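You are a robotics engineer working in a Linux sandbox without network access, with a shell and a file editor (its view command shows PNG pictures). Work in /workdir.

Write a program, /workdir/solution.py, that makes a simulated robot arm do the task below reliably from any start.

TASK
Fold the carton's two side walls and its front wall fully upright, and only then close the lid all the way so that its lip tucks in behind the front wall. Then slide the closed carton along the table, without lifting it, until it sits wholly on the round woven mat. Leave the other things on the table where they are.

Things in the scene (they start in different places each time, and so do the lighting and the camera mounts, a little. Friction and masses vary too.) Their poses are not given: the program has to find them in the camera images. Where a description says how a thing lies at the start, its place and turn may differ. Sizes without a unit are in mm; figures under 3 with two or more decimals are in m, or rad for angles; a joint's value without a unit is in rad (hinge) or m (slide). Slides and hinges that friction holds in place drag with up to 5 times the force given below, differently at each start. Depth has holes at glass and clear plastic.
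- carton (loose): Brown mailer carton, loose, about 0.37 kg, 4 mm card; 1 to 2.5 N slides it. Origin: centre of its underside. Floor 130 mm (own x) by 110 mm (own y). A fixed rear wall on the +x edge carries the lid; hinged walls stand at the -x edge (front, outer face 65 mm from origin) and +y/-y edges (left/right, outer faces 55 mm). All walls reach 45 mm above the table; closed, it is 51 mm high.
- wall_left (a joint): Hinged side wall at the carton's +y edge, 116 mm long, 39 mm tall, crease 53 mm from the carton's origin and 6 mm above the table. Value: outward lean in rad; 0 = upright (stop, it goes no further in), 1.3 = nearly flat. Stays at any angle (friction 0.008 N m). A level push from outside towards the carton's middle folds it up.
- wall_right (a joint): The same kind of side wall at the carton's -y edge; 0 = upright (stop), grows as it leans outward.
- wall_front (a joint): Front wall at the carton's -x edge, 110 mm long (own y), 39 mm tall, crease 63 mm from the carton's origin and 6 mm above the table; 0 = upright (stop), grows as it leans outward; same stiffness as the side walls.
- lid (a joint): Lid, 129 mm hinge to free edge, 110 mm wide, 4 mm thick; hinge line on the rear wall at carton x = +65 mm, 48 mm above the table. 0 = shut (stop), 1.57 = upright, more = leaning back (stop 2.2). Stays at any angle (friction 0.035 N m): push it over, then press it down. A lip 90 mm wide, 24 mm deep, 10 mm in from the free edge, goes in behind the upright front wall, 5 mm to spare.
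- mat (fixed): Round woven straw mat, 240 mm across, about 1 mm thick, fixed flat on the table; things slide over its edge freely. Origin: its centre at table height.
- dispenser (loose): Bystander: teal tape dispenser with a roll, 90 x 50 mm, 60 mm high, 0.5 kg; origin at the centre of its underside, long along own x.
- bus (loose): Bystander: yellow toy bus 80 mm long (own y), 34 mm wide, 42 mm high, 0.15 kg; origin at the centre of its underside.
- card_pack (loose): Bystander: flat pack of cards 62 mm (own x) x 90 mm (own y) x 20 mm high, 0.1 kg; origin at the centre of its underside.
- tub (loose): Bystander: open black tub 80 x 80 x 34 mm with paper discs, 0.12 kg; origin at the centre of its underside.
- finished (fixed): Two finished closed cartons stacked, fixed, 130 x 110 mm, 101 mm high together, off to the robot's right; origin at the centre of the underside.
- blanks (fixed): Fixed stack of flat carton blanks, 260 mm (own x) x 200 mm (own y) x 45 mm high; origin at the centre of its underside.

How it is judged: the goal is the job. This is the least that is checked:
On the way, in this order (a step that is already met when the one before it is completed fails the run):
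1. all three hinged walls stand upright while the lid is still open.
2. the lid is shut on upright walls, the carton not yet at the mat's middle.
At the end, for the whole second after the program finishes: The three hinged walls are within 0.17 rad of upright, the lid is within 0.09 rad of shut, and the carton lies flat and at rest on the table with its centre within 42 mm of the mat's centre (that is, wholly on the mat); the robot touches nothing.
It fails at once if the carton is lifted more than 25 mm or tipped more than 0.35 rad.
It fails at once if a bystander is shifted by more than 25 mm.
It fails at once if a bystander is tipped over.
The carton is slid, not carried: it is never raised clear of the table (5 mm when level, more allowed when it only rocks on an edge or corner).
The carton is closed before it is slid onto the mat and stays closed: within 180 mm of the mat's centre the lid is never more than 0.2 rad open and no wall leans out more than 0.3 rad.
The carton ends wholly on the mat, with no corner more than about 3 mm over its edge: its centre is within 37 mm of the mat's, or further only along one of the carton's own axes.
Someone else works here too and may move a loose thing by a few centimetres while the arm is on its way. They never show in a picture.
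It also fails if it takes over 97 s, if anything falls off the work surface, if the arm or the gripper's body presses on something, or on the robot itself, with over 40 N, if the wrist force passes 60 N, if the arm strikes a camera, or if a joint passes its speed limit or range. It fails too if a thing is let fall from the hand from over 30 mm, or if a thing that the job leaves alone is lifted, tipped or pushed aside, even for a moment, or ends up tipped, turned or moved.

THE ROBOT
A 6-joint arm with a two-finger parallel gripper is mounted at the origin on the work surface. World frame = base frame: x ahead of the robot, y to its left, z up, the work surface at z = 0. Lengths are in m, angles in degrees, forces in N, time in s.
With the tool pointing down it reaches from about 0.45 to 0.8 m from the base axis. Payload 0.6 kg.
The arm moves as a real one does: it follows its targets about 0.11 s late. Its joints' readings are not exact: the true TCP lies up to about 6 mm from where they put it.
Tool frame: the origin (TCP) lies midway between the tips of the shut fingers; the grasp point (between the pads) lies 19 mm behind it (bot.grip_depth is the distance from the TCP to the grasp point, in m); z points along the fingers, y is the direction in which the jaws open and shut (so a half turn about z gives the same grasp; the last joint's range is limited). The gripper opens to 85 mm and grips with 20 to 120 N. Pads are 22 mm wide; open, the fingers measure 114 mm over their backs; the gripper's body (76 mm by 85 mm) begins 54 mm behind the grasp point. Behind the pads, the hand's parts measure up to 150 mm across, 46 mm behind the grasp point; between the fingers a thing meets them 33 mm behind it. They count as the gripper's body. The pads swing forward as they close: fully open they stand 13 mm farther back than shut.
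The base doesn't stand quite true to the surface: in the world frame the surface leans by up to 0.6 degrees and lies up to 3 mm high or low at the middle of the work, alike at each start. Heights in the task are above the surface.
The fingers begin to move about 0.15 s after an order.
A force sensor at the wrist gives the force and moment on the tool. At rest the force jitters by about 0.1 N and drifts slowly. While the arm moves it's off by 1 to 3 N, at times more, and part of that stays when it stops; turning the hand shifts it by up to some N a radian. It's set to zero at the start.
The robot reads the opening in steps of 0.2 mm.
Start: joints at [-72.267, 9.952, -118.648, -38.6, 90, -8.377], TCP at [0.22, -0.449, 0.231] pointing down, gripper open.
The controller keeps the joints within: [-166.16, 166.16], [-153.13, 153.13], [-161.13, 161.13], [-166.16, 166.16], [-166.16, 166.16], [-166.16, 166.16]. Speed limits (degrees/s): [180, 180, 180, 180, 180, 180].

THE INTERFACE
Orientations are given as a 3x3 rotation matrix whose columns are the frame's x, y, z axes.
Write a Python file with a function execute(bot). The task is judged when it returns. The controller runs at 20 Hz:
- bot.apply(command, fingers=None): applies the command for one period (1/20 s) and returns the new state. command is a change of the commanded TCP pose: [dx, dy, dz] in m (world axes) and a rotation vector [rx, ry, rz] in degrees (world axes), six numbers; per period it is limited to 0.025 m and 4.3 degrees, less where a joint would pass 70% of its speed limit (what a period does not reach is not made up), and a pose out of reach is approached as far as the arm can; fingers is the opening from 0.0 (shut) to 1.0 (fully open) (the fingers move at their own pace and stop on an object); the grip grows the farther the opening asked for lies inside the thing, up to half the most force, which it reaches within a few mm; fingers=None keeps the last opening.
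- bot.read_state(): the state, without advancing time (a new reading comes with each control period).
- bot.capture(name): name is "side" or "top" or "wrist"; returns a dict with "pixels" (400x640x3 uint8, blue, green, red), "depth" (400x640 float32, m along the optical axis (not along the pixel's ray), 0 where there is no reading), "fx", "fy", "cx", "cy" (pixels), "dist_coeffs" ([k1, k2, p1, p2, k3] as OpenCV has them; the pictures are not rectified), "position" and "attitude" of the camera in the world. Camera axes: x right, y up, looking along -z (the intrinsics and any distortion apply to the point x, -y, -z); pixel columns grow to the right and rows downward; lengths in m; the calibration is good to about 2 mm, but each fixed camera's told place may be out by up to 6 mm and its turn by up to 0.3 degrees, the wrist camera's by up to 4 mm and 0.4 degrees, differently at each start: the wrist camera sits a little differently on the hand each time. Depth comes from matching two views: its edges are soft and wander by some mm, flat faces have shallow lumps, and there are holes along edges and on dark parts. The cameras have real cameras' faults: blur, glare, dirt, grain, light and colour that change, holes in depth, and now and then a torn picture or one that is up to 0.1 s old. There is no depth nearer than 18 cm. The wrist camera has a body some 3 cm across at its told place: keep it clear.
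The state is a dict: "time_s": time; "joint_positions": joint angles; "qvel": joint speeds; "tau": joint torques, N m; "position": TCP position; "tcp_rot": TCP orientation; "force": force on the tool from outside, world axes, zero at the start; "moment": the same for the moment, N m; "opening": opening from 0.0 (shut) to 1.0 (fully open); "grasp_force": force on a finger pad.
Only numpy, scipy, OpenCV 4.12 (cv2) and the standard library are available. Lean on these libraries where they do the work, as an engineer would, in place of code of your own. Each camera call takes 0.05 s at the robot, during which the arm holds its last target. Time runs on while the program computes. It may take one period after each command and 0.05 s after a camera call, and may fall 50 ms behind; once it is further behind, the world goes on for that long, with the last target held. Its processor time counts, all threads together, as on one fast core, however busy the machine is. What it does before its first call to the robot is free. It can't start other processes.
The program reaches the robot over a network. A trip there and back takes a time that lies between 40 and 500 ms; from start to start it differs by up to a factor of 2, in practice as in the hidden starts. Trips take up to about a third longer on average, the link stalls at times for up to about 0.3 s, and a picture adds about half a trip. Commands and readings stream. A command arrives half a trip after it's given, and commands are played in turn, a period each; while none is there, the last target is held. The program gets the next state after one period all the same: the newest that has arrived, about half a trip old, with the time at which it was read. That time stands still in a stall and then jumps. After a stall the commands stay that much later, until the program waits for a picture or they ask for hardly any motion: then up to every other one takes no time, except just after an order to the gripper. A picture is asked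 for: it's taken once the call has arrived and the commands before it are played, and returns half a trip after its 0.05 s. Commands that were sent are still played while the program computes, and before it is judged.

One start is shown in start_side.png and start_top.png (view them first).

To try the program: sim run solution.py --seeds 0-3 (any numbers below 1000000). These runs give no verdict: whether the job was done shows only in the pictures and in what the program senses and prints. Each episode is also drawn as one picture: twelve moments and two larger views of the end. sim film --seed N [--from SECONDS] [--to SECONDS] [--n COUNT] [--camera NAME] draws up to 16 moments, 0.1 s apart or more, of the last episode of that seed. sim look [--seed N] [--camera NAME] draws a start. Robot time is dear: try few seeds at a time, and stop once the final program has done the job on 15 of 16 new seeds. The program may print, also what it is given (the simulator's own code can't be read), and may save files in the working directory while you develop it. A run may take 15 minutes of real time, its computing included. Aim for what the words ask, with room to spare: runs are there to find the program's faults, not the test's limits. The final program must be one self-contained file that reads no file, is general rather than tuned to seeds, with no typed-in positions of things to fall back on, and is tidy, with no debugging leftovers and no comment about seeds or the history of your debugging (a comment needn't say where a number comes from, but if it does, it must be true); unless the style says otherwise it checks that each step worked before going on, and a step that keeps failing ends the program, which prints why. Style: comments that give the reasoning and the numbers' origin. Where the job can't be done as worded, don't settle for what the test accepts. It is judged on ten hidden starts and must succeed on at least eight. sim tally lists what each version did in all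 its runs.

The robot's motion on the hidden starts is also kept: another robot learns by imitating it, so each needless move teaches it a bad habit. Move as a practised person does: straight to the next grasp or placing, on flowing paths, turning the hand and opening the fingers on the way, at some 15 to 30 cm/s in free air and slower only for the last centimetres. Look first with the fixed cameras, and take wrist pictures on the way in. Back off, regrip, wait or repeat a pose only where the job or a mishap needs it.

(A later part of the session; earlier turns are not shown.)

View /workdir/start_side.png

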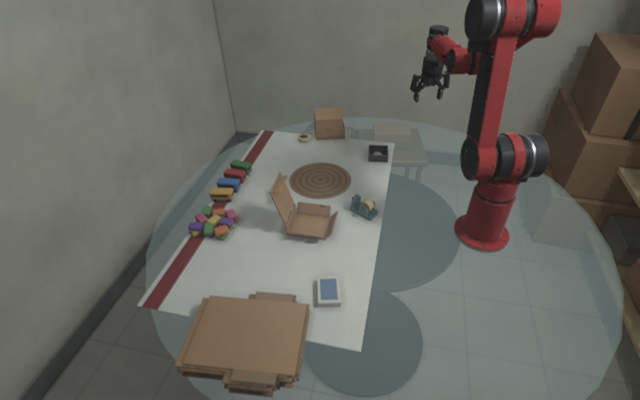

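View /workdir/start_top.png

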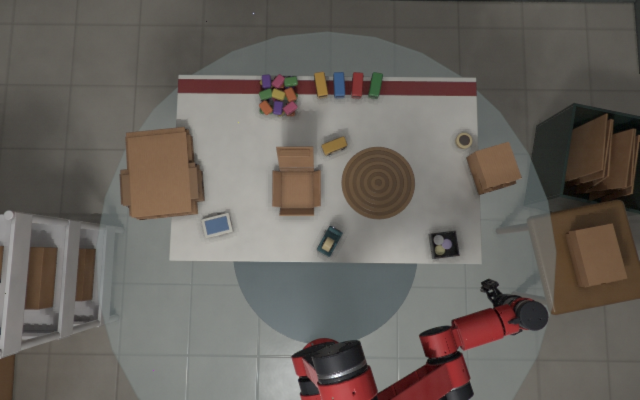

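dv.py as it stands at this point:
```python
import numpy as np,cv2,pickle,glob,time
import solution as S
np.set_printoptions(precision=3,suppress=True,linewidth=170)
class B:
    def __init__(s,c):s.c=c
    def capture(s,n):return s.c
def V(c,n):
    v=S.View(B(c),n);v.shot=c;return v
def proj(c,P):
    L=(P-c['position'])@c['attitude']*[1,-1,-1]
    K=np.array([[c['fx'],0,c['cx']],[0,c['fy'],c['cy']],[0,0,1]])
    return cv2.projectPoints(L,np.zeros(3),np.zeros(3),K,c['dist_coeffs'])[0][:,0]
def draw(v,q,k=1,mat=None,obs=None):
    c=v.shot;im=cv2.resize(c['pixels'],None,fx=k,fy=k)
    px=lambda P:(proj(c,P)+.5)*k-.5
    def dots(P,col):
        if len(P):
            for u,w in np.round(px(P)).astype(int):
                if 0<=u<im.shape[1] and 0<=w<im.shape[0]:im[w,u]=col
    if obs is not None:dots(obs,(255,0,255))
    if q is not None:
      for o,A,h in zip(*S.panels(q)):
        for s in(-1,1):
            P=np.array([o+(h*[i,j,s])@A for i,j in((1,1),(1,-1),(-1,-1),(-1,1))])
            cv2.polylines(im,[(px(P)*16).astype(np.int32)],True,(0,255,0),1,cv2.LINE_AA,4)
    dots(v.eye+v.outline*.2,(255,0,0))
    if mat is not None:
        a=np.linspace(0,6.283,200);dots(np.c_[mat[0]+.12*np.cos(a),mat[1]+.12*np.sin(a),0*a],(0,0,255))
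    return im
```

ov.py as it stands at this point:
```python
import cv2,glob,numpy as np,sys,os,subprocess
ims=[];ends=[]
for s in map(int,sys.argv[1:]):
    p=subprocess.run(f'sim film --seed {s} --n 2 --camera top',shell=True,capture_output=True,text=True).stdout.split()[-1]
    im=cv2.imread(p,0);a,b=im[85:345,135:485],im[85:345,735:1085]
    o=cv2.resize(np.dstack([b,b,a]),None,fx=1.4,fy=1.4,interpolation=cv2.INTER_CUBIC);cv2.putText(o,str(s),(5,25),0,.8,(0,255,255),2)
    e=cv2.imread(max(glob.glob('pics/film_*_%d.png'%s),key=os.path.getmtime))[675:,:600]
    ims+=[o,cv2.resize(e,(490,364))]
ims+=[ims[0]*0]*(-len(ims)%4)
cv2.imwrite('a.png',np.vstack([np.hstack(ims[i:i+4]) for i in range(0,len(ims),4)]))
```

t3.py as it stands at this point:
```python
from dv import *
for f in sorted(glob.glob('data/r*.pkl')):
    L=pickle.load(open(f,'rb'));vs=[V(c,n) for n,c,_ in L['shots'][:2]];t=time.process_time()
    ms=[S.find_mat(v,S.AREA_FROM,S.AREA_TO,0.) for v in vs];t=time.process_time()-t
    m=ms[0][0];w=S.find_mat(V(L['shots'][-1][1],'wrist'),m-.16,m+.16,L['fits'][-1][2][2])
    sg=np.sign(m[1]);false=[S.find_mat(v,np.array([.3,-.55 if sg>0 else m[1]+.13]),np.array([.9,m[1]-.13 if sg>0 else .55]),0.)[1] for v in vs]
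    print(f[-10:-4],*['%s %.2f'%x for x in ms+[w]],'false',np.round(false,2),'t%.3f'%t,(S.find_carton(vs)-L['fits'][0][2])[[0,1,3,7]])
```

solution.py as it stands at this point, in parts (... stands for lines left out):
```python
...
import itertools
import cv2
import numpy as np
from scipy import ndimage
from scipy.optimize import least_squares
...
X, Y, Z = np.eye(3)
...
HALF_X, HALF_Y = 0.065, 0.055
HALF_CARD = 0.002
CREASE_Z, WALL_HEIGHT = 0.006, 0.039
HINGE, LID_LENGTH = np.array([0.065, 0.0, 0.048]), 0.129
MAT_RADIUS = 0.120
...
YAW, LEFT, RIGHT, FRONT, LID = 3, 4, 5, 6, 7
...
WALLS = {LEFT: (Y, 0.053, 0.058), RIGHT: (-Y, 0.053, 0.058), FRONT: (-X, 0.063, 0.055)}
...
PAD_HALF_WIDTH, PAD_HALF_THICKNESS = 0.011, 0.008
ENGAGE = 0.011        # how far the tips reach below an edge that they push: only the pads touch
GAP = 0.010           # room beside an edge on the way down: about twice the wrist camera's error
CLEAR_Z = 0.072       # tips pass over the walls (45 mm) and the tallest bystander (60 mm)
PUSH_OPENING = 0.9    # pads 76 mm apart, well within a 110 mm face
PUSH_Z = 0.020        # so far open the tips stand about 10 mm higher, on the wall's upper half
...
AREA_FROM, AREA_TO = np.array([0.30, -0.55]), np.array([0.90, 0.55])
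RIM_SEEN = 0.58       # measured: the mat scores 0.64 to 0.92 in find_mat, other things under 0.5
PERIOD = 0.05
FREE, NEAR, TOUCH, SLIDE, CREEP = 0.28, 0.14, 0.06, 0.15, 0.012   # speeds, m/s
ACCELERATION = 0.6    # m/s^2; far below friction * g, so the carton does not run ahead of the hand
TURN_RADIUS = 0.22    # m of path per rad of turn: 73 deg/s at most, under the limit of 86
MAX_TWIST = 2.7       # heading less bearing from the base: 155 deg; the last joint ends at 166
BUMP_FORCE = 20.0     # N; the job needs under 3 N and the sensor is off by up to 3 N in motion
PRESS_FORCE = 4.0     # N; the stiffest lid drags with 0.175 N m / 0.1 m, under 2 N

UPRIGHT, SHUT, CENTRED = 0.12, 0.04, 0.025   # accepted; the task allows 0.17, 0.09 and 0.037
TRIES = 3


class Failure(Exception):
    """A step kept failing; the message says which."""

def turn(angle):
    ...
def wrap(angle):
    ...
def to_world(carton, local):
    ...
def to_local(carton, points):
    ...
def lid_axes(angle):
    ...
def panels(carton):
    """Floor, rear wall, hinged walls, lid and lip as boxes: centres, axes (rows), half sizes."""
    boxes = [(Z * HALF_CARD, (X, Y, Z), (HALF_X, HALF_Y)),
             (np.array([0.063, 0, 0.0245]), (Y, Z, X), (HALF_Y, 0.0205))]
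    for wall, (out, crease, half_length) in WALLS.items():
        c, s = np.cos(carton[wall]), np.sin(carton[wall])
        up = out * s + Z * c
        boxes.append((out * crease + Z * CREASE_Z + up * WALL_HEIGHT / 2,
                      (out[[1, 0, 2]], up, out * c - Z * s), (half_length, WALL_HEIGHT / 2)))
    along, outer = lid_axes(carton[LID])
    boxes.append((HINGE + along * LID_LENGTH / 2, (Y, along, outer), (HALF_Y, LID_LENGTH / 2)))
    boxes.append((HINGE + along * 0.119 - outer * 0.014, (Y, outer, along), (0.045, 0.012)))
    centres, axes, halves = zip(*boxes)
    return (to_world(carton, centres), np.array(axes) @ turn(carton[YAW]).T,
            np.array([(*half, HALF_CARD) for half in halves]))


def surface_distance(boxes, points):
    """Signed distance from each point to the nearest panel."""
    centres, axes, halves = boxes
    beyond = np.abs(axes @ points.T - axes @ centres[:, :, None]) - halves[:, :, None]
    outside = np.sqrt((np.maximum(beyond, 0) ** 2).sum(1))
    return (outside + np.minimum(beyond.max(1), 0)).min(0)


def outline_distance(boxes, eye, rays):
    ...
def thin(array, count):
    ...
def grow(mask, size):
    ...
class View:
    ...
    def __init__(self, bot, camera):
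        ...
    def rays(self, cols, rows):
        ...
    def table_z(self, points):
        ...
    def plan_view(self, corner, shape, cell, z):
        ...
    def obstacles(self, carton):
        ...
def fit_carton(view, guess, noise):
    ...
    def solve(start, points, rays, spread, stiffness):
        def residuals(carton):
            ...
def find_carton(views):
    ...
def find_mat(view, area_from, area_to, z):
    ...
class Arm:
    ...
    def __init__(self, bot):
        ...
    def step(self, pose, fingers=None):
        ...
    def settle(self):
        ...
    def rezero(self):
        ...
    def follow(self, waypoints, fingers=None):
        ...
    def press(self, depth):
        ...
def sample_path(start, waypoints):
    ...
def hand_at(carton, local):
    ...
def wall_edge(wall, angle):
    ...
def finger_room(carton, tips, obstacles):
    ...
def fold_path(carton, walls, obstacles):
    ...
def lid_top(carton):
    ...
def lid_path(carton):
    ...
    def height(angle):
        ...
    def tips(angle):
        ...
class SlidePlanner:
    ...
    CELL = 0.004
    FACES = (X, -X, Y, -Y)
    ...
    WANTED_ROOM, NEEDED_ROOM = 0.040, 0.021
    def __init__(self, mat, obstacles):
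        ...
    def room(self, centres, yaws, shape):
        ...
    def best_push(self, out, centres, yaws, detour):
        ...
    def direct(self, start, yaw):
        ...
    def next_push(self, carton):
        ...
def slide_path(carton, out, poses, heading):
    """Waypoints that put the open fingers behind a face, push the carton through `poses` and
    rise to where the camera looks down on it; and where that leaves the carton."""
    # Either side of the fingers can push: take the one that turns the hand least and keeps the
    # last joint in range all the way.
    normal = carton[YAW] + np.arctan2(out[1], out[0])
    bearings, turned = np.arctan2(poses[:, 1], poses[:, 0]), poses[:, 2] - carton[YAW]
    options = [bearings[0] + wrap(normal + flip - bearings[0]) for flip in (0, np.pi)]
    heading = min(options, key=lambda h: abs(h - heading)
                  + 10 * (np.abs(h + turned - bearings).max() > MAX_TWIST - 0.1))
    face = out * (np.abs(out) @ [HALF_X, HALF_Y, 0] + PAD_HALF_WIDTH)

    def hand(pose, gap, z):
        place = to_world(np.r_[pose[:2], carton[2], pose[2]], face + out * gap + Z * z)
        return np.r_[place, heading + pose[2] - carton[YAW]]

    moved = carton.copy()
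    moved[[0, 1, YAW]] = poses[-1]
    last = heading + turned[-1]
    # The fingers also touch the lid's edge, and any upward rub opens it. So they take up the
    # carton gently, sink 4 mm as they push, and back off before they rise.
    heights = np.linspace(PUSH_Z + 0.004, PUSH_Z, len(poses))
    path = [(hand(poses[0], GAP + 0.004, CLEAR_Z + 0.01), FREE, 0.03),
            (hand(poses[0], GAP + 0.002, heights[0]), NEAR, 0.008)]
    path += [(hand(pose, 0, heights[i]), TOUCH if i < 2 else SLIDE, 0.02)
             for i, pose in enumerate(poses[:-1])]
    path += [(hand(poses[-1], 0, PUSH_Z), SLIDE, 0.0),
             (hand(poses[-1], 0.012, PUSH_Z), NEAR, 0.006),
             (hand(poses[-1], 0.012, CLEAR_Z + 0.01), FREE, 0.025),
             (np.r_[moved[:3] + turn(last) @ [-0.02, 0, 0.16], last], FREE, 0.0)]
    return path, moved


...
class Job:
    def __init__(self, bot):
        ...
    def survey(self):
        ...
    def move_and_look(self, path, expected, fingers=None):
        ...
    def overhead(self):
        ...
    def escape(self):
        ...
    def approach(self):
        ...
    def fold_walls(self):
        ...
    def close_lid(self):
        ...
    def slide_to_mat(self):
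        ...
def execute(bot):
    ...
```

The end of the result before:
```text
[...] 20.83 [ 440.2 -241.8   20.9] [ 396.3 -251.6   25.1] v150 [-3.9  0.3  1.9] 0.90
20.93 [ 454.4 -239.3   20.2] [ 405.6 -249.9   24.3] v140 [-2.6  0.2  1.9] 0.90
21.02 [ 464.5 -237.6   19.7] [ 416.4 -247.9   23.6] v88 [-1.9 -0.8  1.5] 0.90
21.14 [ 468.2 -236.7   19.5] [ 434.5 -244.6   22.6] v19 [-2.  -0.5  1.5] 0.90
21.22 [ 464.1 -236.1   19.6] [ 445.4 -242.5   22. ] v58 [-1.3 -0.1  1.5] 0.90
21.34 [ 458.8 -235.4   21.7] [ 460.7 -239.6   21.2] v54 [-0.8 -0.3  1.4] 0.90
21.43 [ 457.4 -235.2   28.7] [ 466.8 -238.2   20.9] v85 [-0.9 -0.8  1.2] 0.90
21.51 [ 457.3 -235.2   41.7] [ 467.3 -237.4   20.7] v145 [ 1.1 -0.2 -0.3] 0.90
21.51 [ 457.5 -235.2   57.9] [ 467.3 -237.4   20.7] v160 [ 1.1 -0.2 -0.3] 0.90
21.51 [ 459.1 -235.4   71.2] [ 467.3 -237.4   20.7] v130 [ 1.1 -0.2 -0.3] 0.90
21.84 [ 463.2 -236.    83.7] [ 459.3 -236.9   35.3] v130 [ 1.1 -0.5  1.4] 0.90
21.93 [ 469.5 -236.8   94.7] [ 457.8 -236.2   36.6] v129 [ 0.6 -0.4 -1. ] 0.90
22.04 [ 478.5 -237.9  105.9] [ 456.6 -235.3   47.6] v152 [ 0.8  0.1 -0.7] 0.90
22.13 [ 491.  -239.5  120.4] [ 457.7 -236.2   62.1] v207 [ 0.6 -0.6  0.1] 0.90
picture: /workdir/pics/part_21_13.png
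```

```bash
cd /workdir; python3 - <<'E'
s=open('solution.py').read()
def rep(a,b):
    global s
    assert s.count(a)==1,a
    s=s.replace(a,b)
def between(a,b,new):
    global s
    i=s.index(a);j=s.index(b,i);s=s[:i]+new+s[j:]
between("    boxes = [(Z * HALF_CARD","def surface_distance",'''    boxes = [(Z * HALF_CARD, (X, Y, Z), (HALF_X, HALF_Y, HALF_CARD)),
             (np.array([0.063, 0, 0.0245]), (Y, Z, X), (HALF_Y, 0.0205, HALF_CARD))]
    for wall, (out, crease, half_length) in WALLS.items():
        c, s = np.cos(carton[wall]), np.sin(carton[wall])
        up = out * s + Z * c
        boxes.append((out * crease + Z * CREASE_Z + up * WALL_HEIGHT / 2,
                      (out[[1, 0, 2]], up, out * c - Z * s), (half_length, WALL_HEIGHT / 2, HALF_CARD)))
    along, outer = lid_axes(carton[LID])
    # A nearly shut lid is thickened inwards, so that depth points cannot settle on its underside.
    half = np.interp(carton[LID], [0.1, 0.3], [0.012, HALF_CARD])
    boxes.append((HINGE + along * LID_LENGTH / 2 + outer * (HALF_CARD - half),
                  (Y, along, outer), (HALF_Y, LID_LENGTH / 2, half)))
    boxes.append((HINGE + along * 0.119 - outer * 0.014, (Y, outer, along), (0.045, 0.012, HALF_CARD)))
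    centres, axes, halves = zip(*boxes)
    return to_world(carton, centres), np.array(axes) @ turn(carton[YAW]).T, np.array(halves)


''')
rep("and any upward rub opens it. So","and an upward rub could open it. So")
open('solution.py','w').write(s)
E
cat > t6.py <<'E'
from dv import *
R=[];ims=[]
for f in sorted(glob.glob('data/r*.pkl')):
    L=pickle.load(open(f,'rb'));m=L['plans'][0][1];row=[]
    for i,g,q in L['fits'][1:]:
        if q[7]>1:continue
        v=V(L['shots'][i][1],'wrist')
        if np.linalg.norm(g[:2]-m)<.12:v.outline=v.outline[:0]
        r=S.fit_carton(v,g.copy(),.002);row.append('%.3f>%.3f(%.0f)'%(q[7],r[7],1e3*np.linalg.norm((r-g)[:2])))
    print(f[-10:-4],*row);ims.append(draw(v,r)[:320,120:520])
ims=ims[-12:];cv2.imwrite('a.png',np.vstack([np.hstack(ims[i:i+4]) for i in range(0,len(ims),4)]))
E
OMP_NUM_THREADS=1 python3 t6.py
```

View /workdir/a.png

```text
941289 0.002>0.002(3) 0.006>0.007(4)
941316 -0.003>-0.001(3) -0.004>-0.001(5)
084203 0.001>-0.000(2) 0.002>0.005(4)
084313 0.002>0.004(3) 0.003>0.003(3)
084760 0.004>0.005(2) 0.007>0.007(6)
084922 0.011>0.010(2) 0.002>-0.000(2)
102103 0.002>0.003(2) 0.003>0.004(1)
102611 -0.004>-0.003(3) -0.000>0.000(3)
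372335 0.010>0.009(4) 0.009>0.011(4)
372773 0.001>0.005(3) 0.006>0.005(4)
373537 0.002>0.006(3) 0.001>0.002(7)
373680 0.008>0.012(3) 0.007>0.007(5)
387085 0.011>0.010(2) 0.004>0.004(4)
387868 0.006>0.007(3) 0.008>0.008(3)
387915 0.000>0.004(3) 0.005>0.005(2)
389261 0.001>0.001(2) -0.001>-0.001(3)
672649 0.009>0.012(2) 0.009>0.009(8)
704165 0.268>0.269(4) 0.011>0.012(1) 0.003>0.003(2) 0.004>0.004(9)
705741 0.295>0.295(3) 0.000>0.002(1) 0.003>0.003(4) 0.003>0.001(7)
952121 0.002>0.002(2) 0.004>0.004(6)
971251 0.002>0.002(2) 0.005>0.002(6)
004549 0.000>0.000(3) 0.004>0.004(4)
226309 0.002>0.003(3) -0.009>-0.005(1) 0.004>0.004(7)
250240 0.002>0.002(3) 0.025>0.024(4) 0.003>0.002(3)
274963 0.002>0.002(2) 0.041>0.011(4) 0.041>0.000(2)
301489 0.010>0.009(2) 0.018>0.016(6) -0.004>-0.004(5)
416899 0.006>0.006(2) 0.036>0.010(6) 0.051>0.009(5) 0.007>0.007(1)
442457 0.004>0.004(3) -0.004>-0.005(0) 0.006>0.006(6)
```

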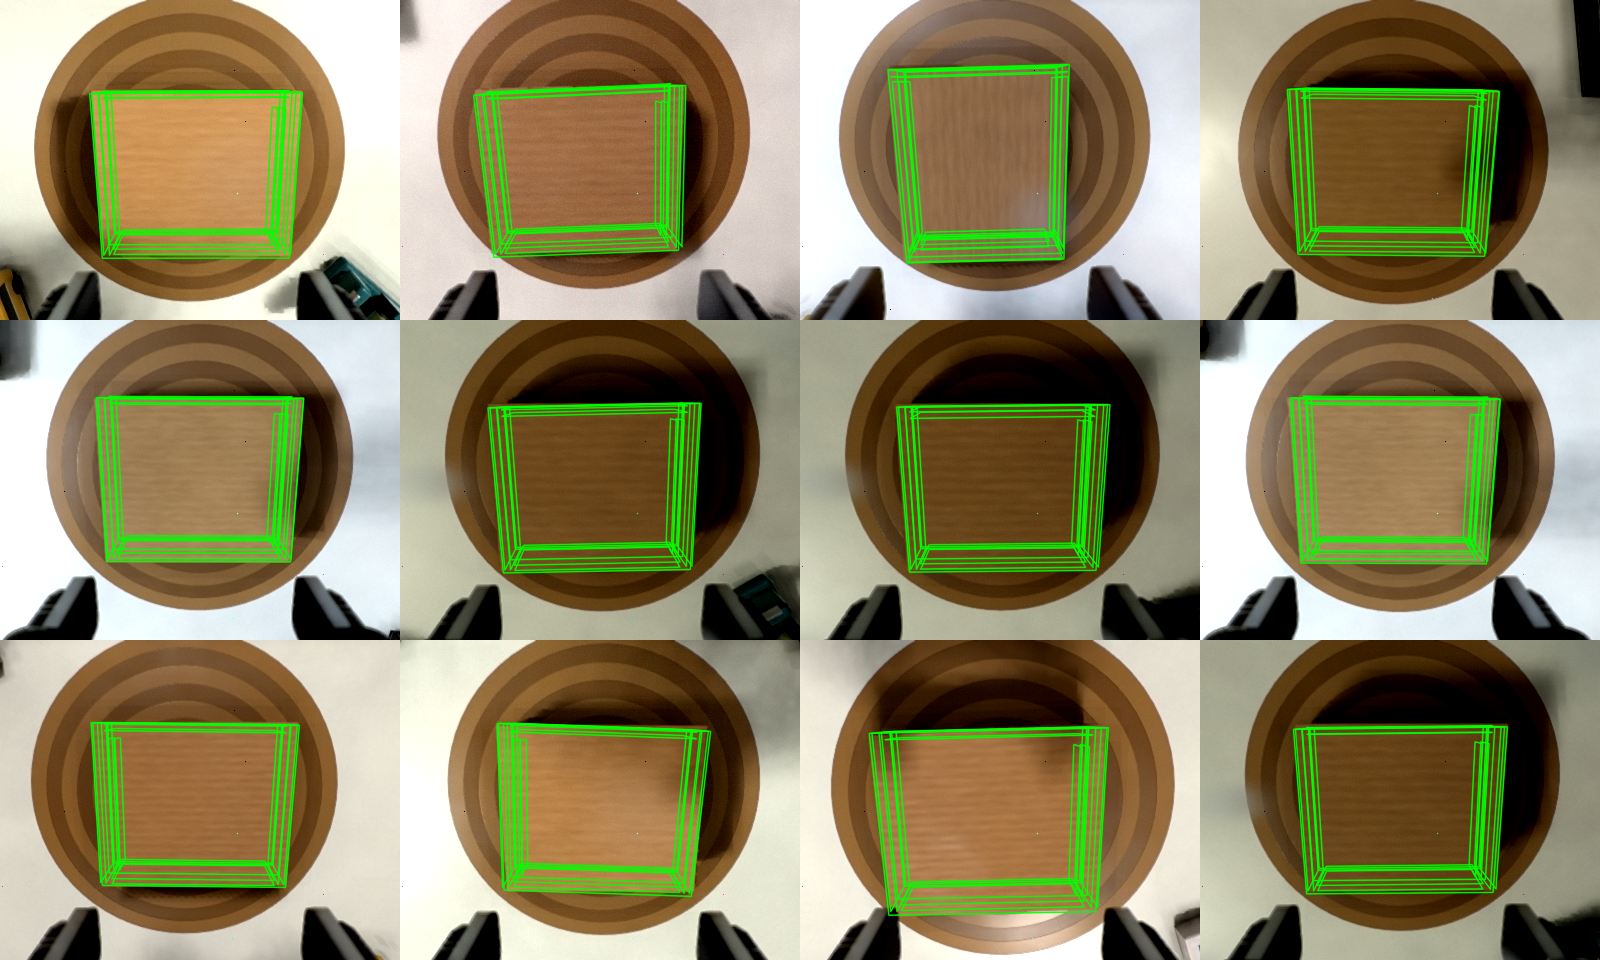

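```bash
cd /workdir; sed -i 's/0.12, 0.04, 0.025 /0.12, 0.05, 0.025 /' solution.py; python3 -m pyflakes solution.py 2>&1 | head; awk 'length>108' solution.py; md5sum solution.py; sim run solution.py --seeds 200-207 | grep -v -e drawn -e printed; python3 ov.py $(seq 200 207)
```

View /workdir/a.png

```text
dd9f9818019f1ee513b10b6801112d92  solution.py
seed 200: ran (33.43 s, 0.38 s of it while the program computed)
  peaks (forces smoothed over 0.04 s; joint_speed as a share of its limit): {'wrist_N': 13.21, 'joint_speed': 0.41}
    done: the closed carton is 9 mm from the mat's centre
seed 201: ran (24.66 s, 0.05 s of it while the program computed)
  peaks (forces smoothed over 0.04 s; joint_speed as a share of its limit): {'wrist_N': 10.85, 'joint_speed': 0.29}
    done: the closed carton is 4 mm from the mat's centre
seed 202: ran (25.45 s)
  peaks (forces smoothed over 0.04 s; joint_speed as a share of its limit): {'wrist_N': 17.42, 'joint_speed': 0.35}
    done: the closed carton is 6 mm from the mat's centre
seed 203: ran (26.63 s)
  peaks (forces smoothed over 0.04 s; joint_speed as a share of its limit): {'wrist_N': 10.21, 'joint_speed': 0.32}; upsets: ['carton was moved 23 mm at 4.3 s']
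    done: the closed carton is 11 mm from the mat's centre
seed 204: ran (26.9 s, 0.05 s of it while the program computed)
  peaks (forces smoothed over 0.04 s; joint_speed as a share of its limit): {'wrist_N': 16.49, 'joint_speed': 0.3}
    done: the closed carton is 7 mm from the mat's centre
seed 205: ran (36.33 s, 0.31 s of it while the program computed)
  peaks (forces smoothed over 0.04 s; joint_speed as a share of its limit): {'wrist_N': 16.96, 'joint_speed': 0.41}; upsets: ['carton was moved 21 mm at 3.5 s']
    done: the closed carton is 4 mm from the mat's centre
seed 206: ran (27.22 s, 0.1 s of it while the program computed)
  peaks (forces smoothed over 0.04 s; joint_speed as a share of its limit): {'wrist_N': 11.61, 'joint_speed': 0.31}; upsets: ['carton was moved 22 mm at 4.2 s']
    done: the closed carton is 3 mm from the mat's centre
seed 207: ran (25.36 s, 0.05 s of it while the program computed)
  peaks (forces smoothed over 0.04 s; joint_speed as a share of its limit): {'wrist_N': 18.42, 'joint_speed': 0.31}; upsets: ['carton was moved 16 mm at 2.6 s']
    done: the closed carton is 7 mm from the mat's centre
8 run
```

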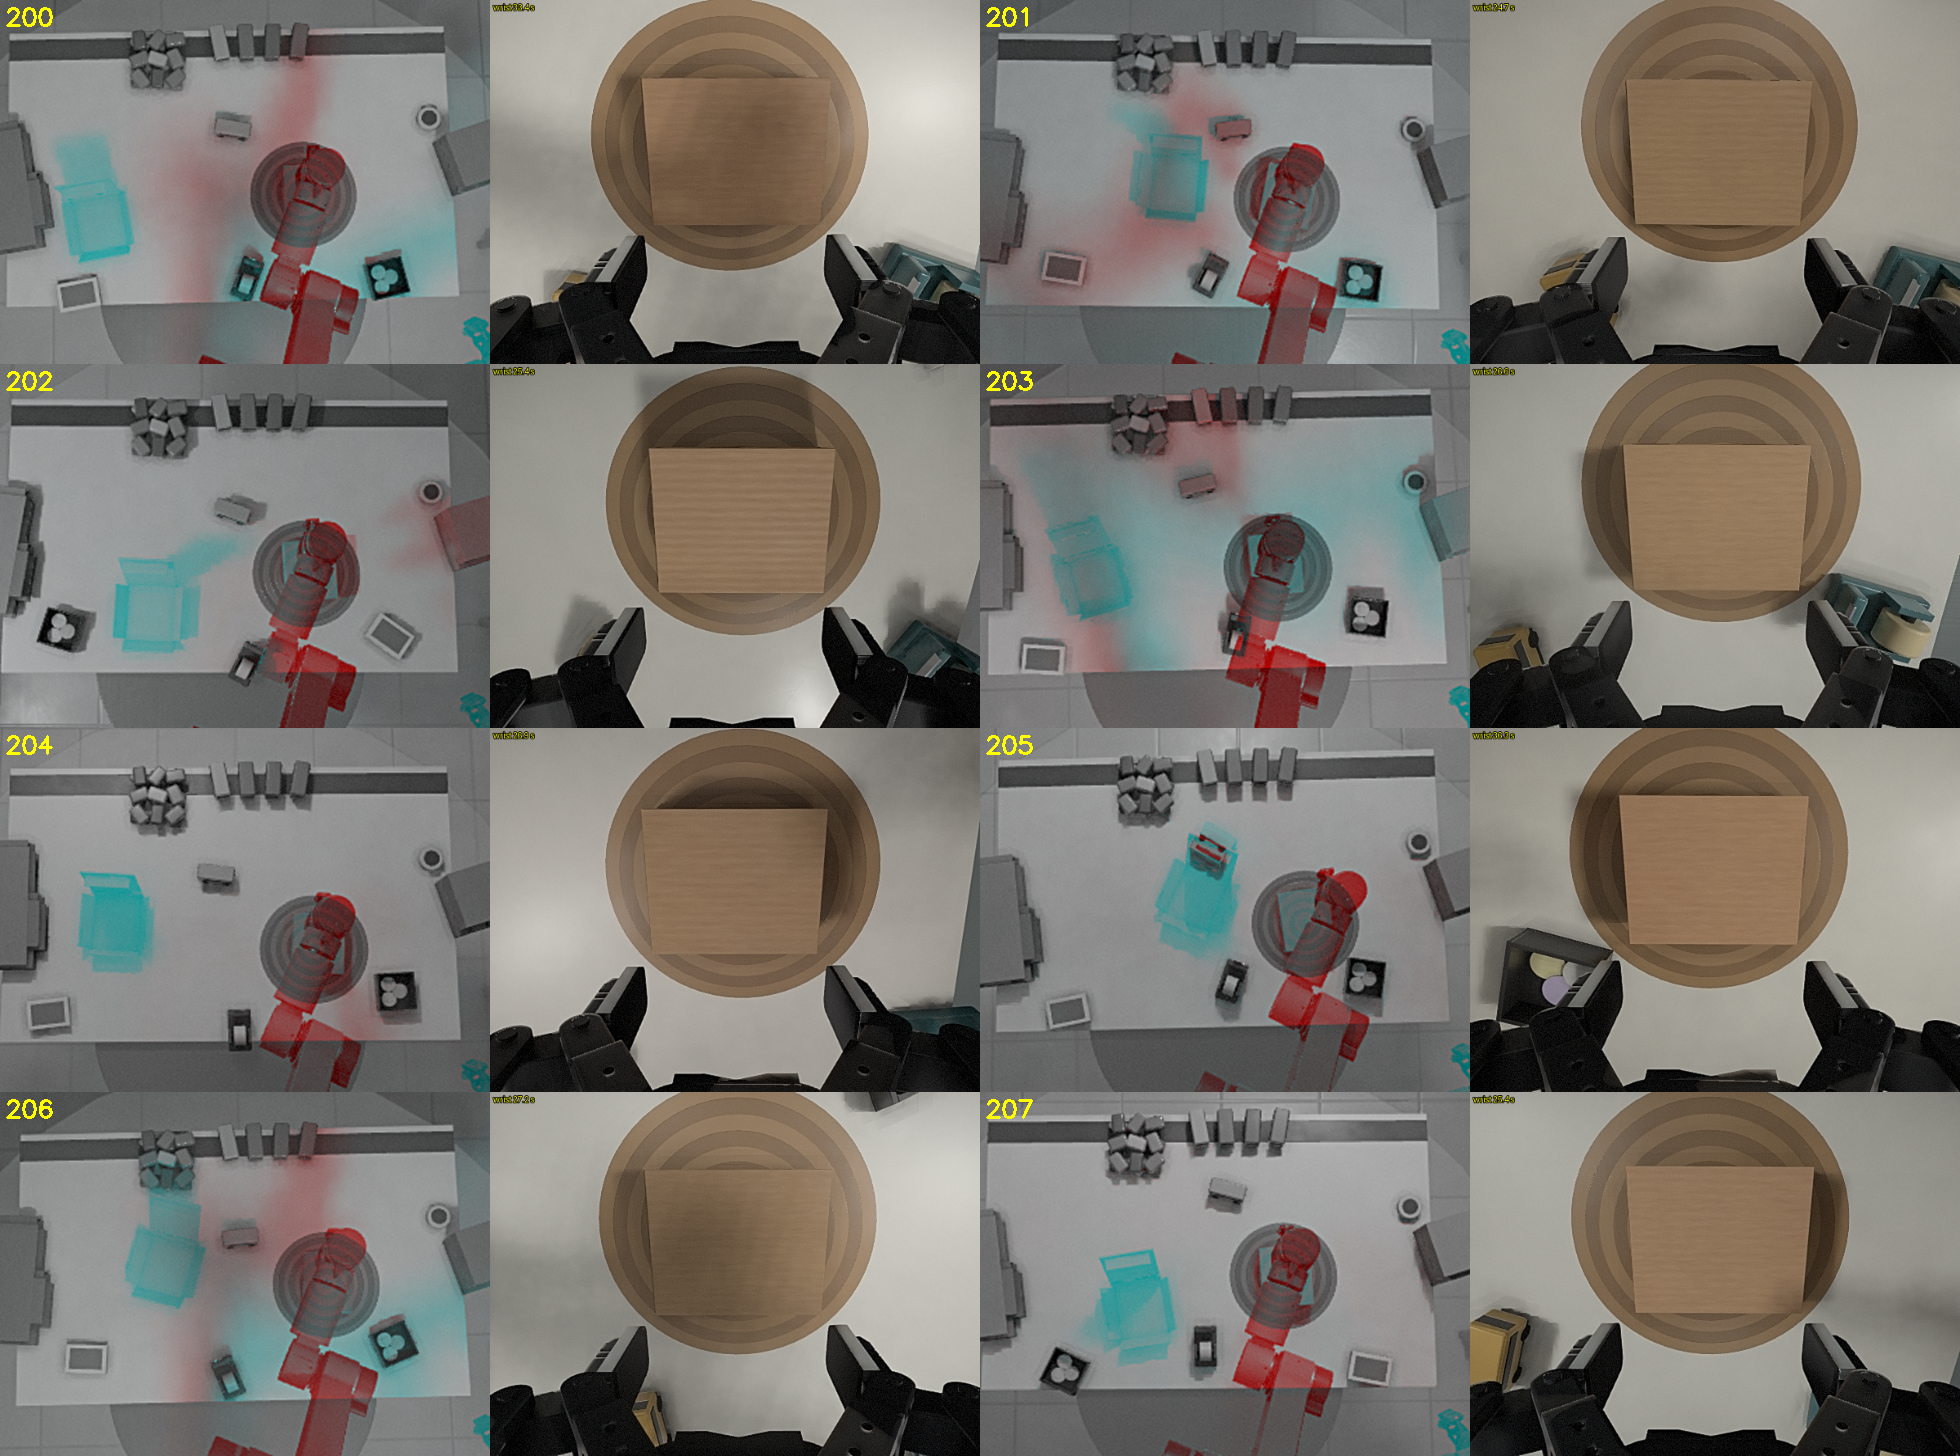

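```bash
cd /workdir; sim run solution.py --seeds 208-215 | grep -v -e drawn -e printed; python3 ov.py $(seq 208 215); p=$(sim film --seed 205 --n 2 --camera side | awk '{print $NF}'); p2=$(sim film --seed 205 --from 13 --to 34 --n 16 --camera top | awk '{print $NF}'); python3 - <<E
import cv2,numpy as np
im=cv2.imread('$p');a,b=im[140:290,190:390],im[140:290,790:990];g=lambda x:cv2.cvtColor(x,cv2.COLOR_BGR2GRAY)
t=cv2.resize(np.hstack([a,b,np.dstack([g(b),g(b),g(a)])]),None,fx=2,fy=2,interpolation=cv2.INTER_CUBIC);f=cv2.imread('$p2')
cv2.imwrite('b.png',np.vstack([t,cv2.resize(f,(1200,f.shape[0]*1200//f.shape[1]))]))
E
```

View /workdir/a.png

View /workdir/b.png

```text
seed 208: ran (25.96 s)
  peaks (forces smoothed over 0.04 s; joint_speed as a share of its limit): {'wrist_N': 11.44, 'joint_speed': 0.31}
    done: the closed carton is 7 mm from the mat's centre
seed 209: ran (25.78 s)
  peaks (forces smoothed over 0.04 s; joint_speed as a share of its limit): {'wrist_N': 16.7, 'joint_speed': 0.37}
    done: the closed carton is 12 mm from the mat's centre
seed 210: ran (26.07 s)
  peaks (forces smoothed over 0.04 s; joint_speed as a share of its limit): {'wrist_N': 11.31, 'joint_speed': 0.34}; upsets: ['carton was moved 23 mm at 2.7 s']
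    done: the closed carton is 16 mm from the mat's centre
seed 211: ran (26.08 s, 0.05 s of it while the program computed)
  peaks (forces smoothed over 0.04 s; joint_speed as a share of its limit): {'wrist_N': 12.66, 'joint_speed': 0.36}; upsets: ['carton was moved 22 mm at 3.7 s']
    done: the closed carton is 6 mm from the mat's centre
seed 212: ran (26.84 s)
  peaks (forces smoothed over 0.04 s; joint_speed as a share of its limit): {'wrist_N': 18.27, 'joint_speed': 0.36}
    done: the closed carton is 4 mm from the mat's centre
seed 213: ran (25.25 s, 0.05 s of it while the program computed)
  peaks (forces smoothed over 0.04 s; joint_speed as a share of its limit): {'wrist_N': 15.21, 'joint_speed': 0.29}
    done: the closed carton is 6 mm from the mat's centre
seed 214: ran (25.65 s, 0.06 s of it while the program computed)
  peaks (forces smoothed over 0.04 s; joint_speed as a share of its limit): {'wrist_N': 18.89, 'joint_speed': 0.33}; upsets: ['carton was moved 24 mm at 3.1 s']
    done: the closed carton is 3 mm from the mat's centre
seed 215: ran (25.83 s)
  peaks (forces smoothed over 0.04 s; joint_speed as a share of its limit): {'wrist_N': 9.86, 'joint_speed': 0.28}; upsets: ['carton was moved 25 mm at 3.1 s']
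    done: the closed carton is 2 mm from the mat's centre
8 run
```

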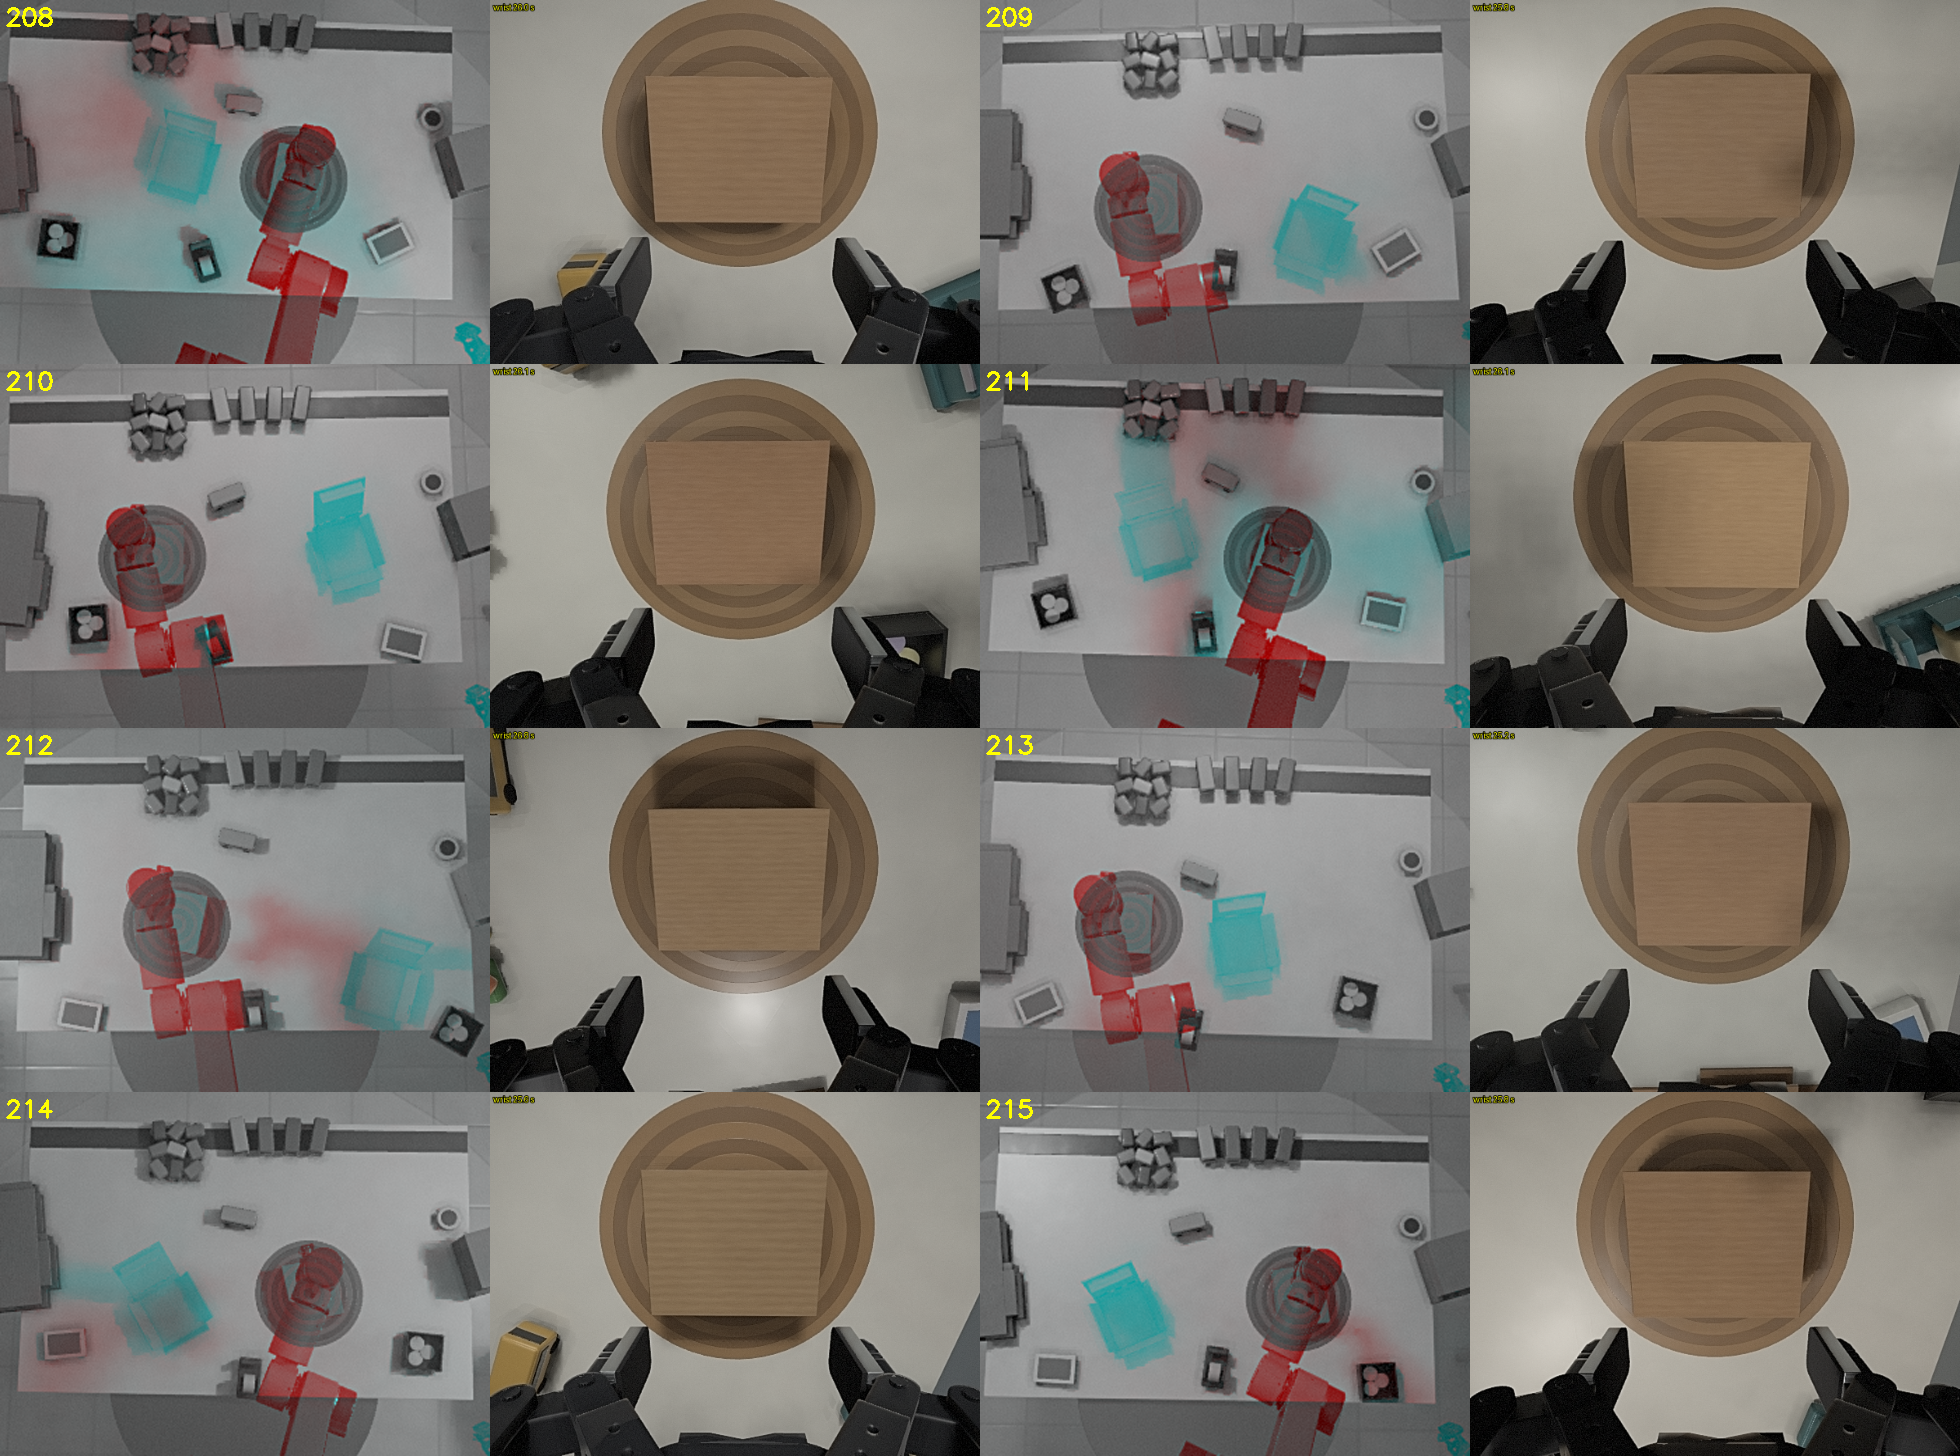

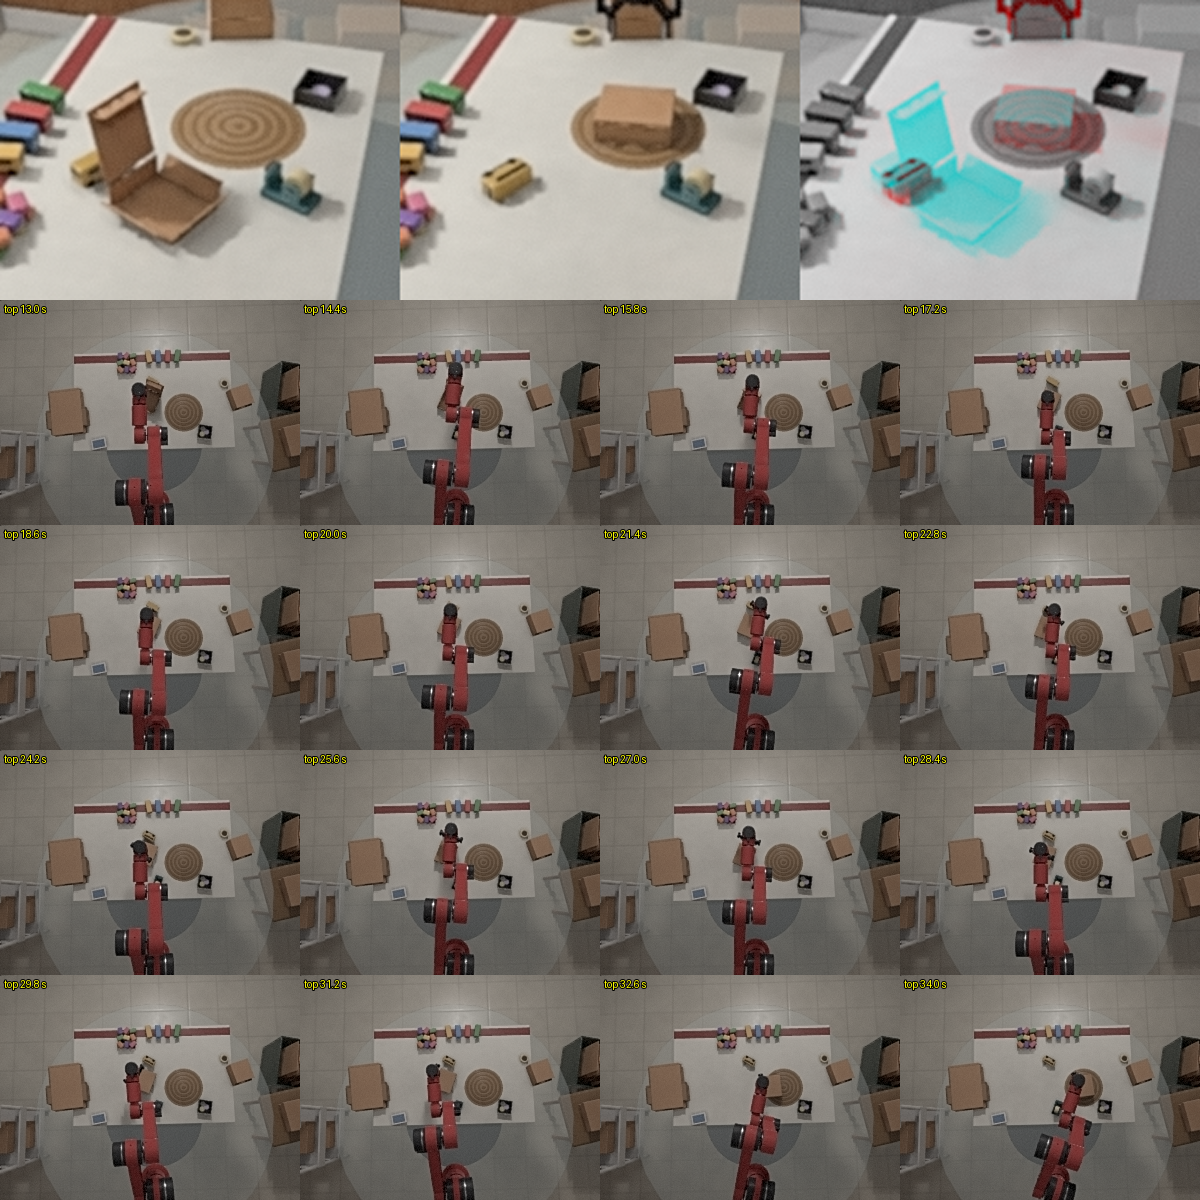

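```bash
cd /workdir; cp solution.py v2.py; cat solution.py hook.py > dbg.py; sim run dbg.py --seeds 205 | grep -v drawn; f=$(ls data/r*.pkl | tail -1); python3 - <<E
from dv import *
L=pickle.load(open('$f','rb'));r=[]
for j,(n,sh,_) in enumerate(L['shots'][:7]):
    q=[x[2] for x in L['fits'] if x[0]<=j][-1];v=V(sh,n)
    r.append(draw(v,None,1,None,v.obstacles(q)) if n=='wrist' else draw(v,None,2.5,None,v.obstacles(q))[250:650,480:1120])
c,m,o,(out,P)=L['plans'][0]
im=np.full((400,640,3),255,np.uint8);px=lambda p:np.c_[320-p[...,1].ravel()*800,(.85-p[...,0].ravel())*800].astype(np.int32)
for u in px(o):cv2.circle(im,tuple(u),1,(200,0,200),-1)
for p in P[::4]:cv2.polylines(im,[px(np.array([[.065,.055,0],[.065,-.055,0],[-.065,-.055,0],[-.065,.055,0]])@S.turn(p[2]).T+[*p[:2],0])],True,(0,140,0))
r+=[im,im*0]
cv2.imwrite('a.png',np.vstack([np.hstack(r[i:i+3]) for i in (0,3,6)]))
E
```

View /workdir/a.png

```text
seed 205: ran (25.94 s)
  peaks (forces smoothed over 0.04 s; joint_speed as a share of its limit): {'wrist_N': 16.97, 'joint_speed': 0.33}; upsets: ['carton was moved 21 mm at 3.5 s']
  printed:
    t0.0 [ 0.61   0.053  0.003 -0.432  0.651  0.66   0.499  1.775] d mm [-6.8 -1.6  2.9] yaw 0.003
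      mat (array([ 0.549, -0.187]), np.float32(0.8841404))
    t4.3 [ 0.604  0.027 -0.002 -0.434  0.619  0.726  0.556  1.823] d mm [  5.5 -25.8  -2.3] yaw -0.002
    t13.1 [ 0.615  0.023 -0.004 -0.432 -0.014  0.017  0.042  1.779] d mm [ 5.7 -1.4 -2. ] yaw 0.001
      press None from 0.0486 to 0.0448 read 0.0472
    t18.6 [ 0.613  0.023 -0.003 -0.434 -0.014  0.02   0.041  0.009] d mm [-2.4 -0.3  1. ] yaw -0.001
      push [0. 1. 0.] [ 0.549 -0.187 -0.234]
    t23.8 [ 0.549 -0.187 -0.001 -0.236 -0.014  0.02   0.041  0.005] d mm [ 0.1 -0.1  1.9] yaw -0.002
      mat (array([ 0.545, -0.188]), np.float32(0.82288915))
    done: the closed carton is 4 mm from the mat's centre
    /workdir/data/r1799219671689.pkl
1 run
```

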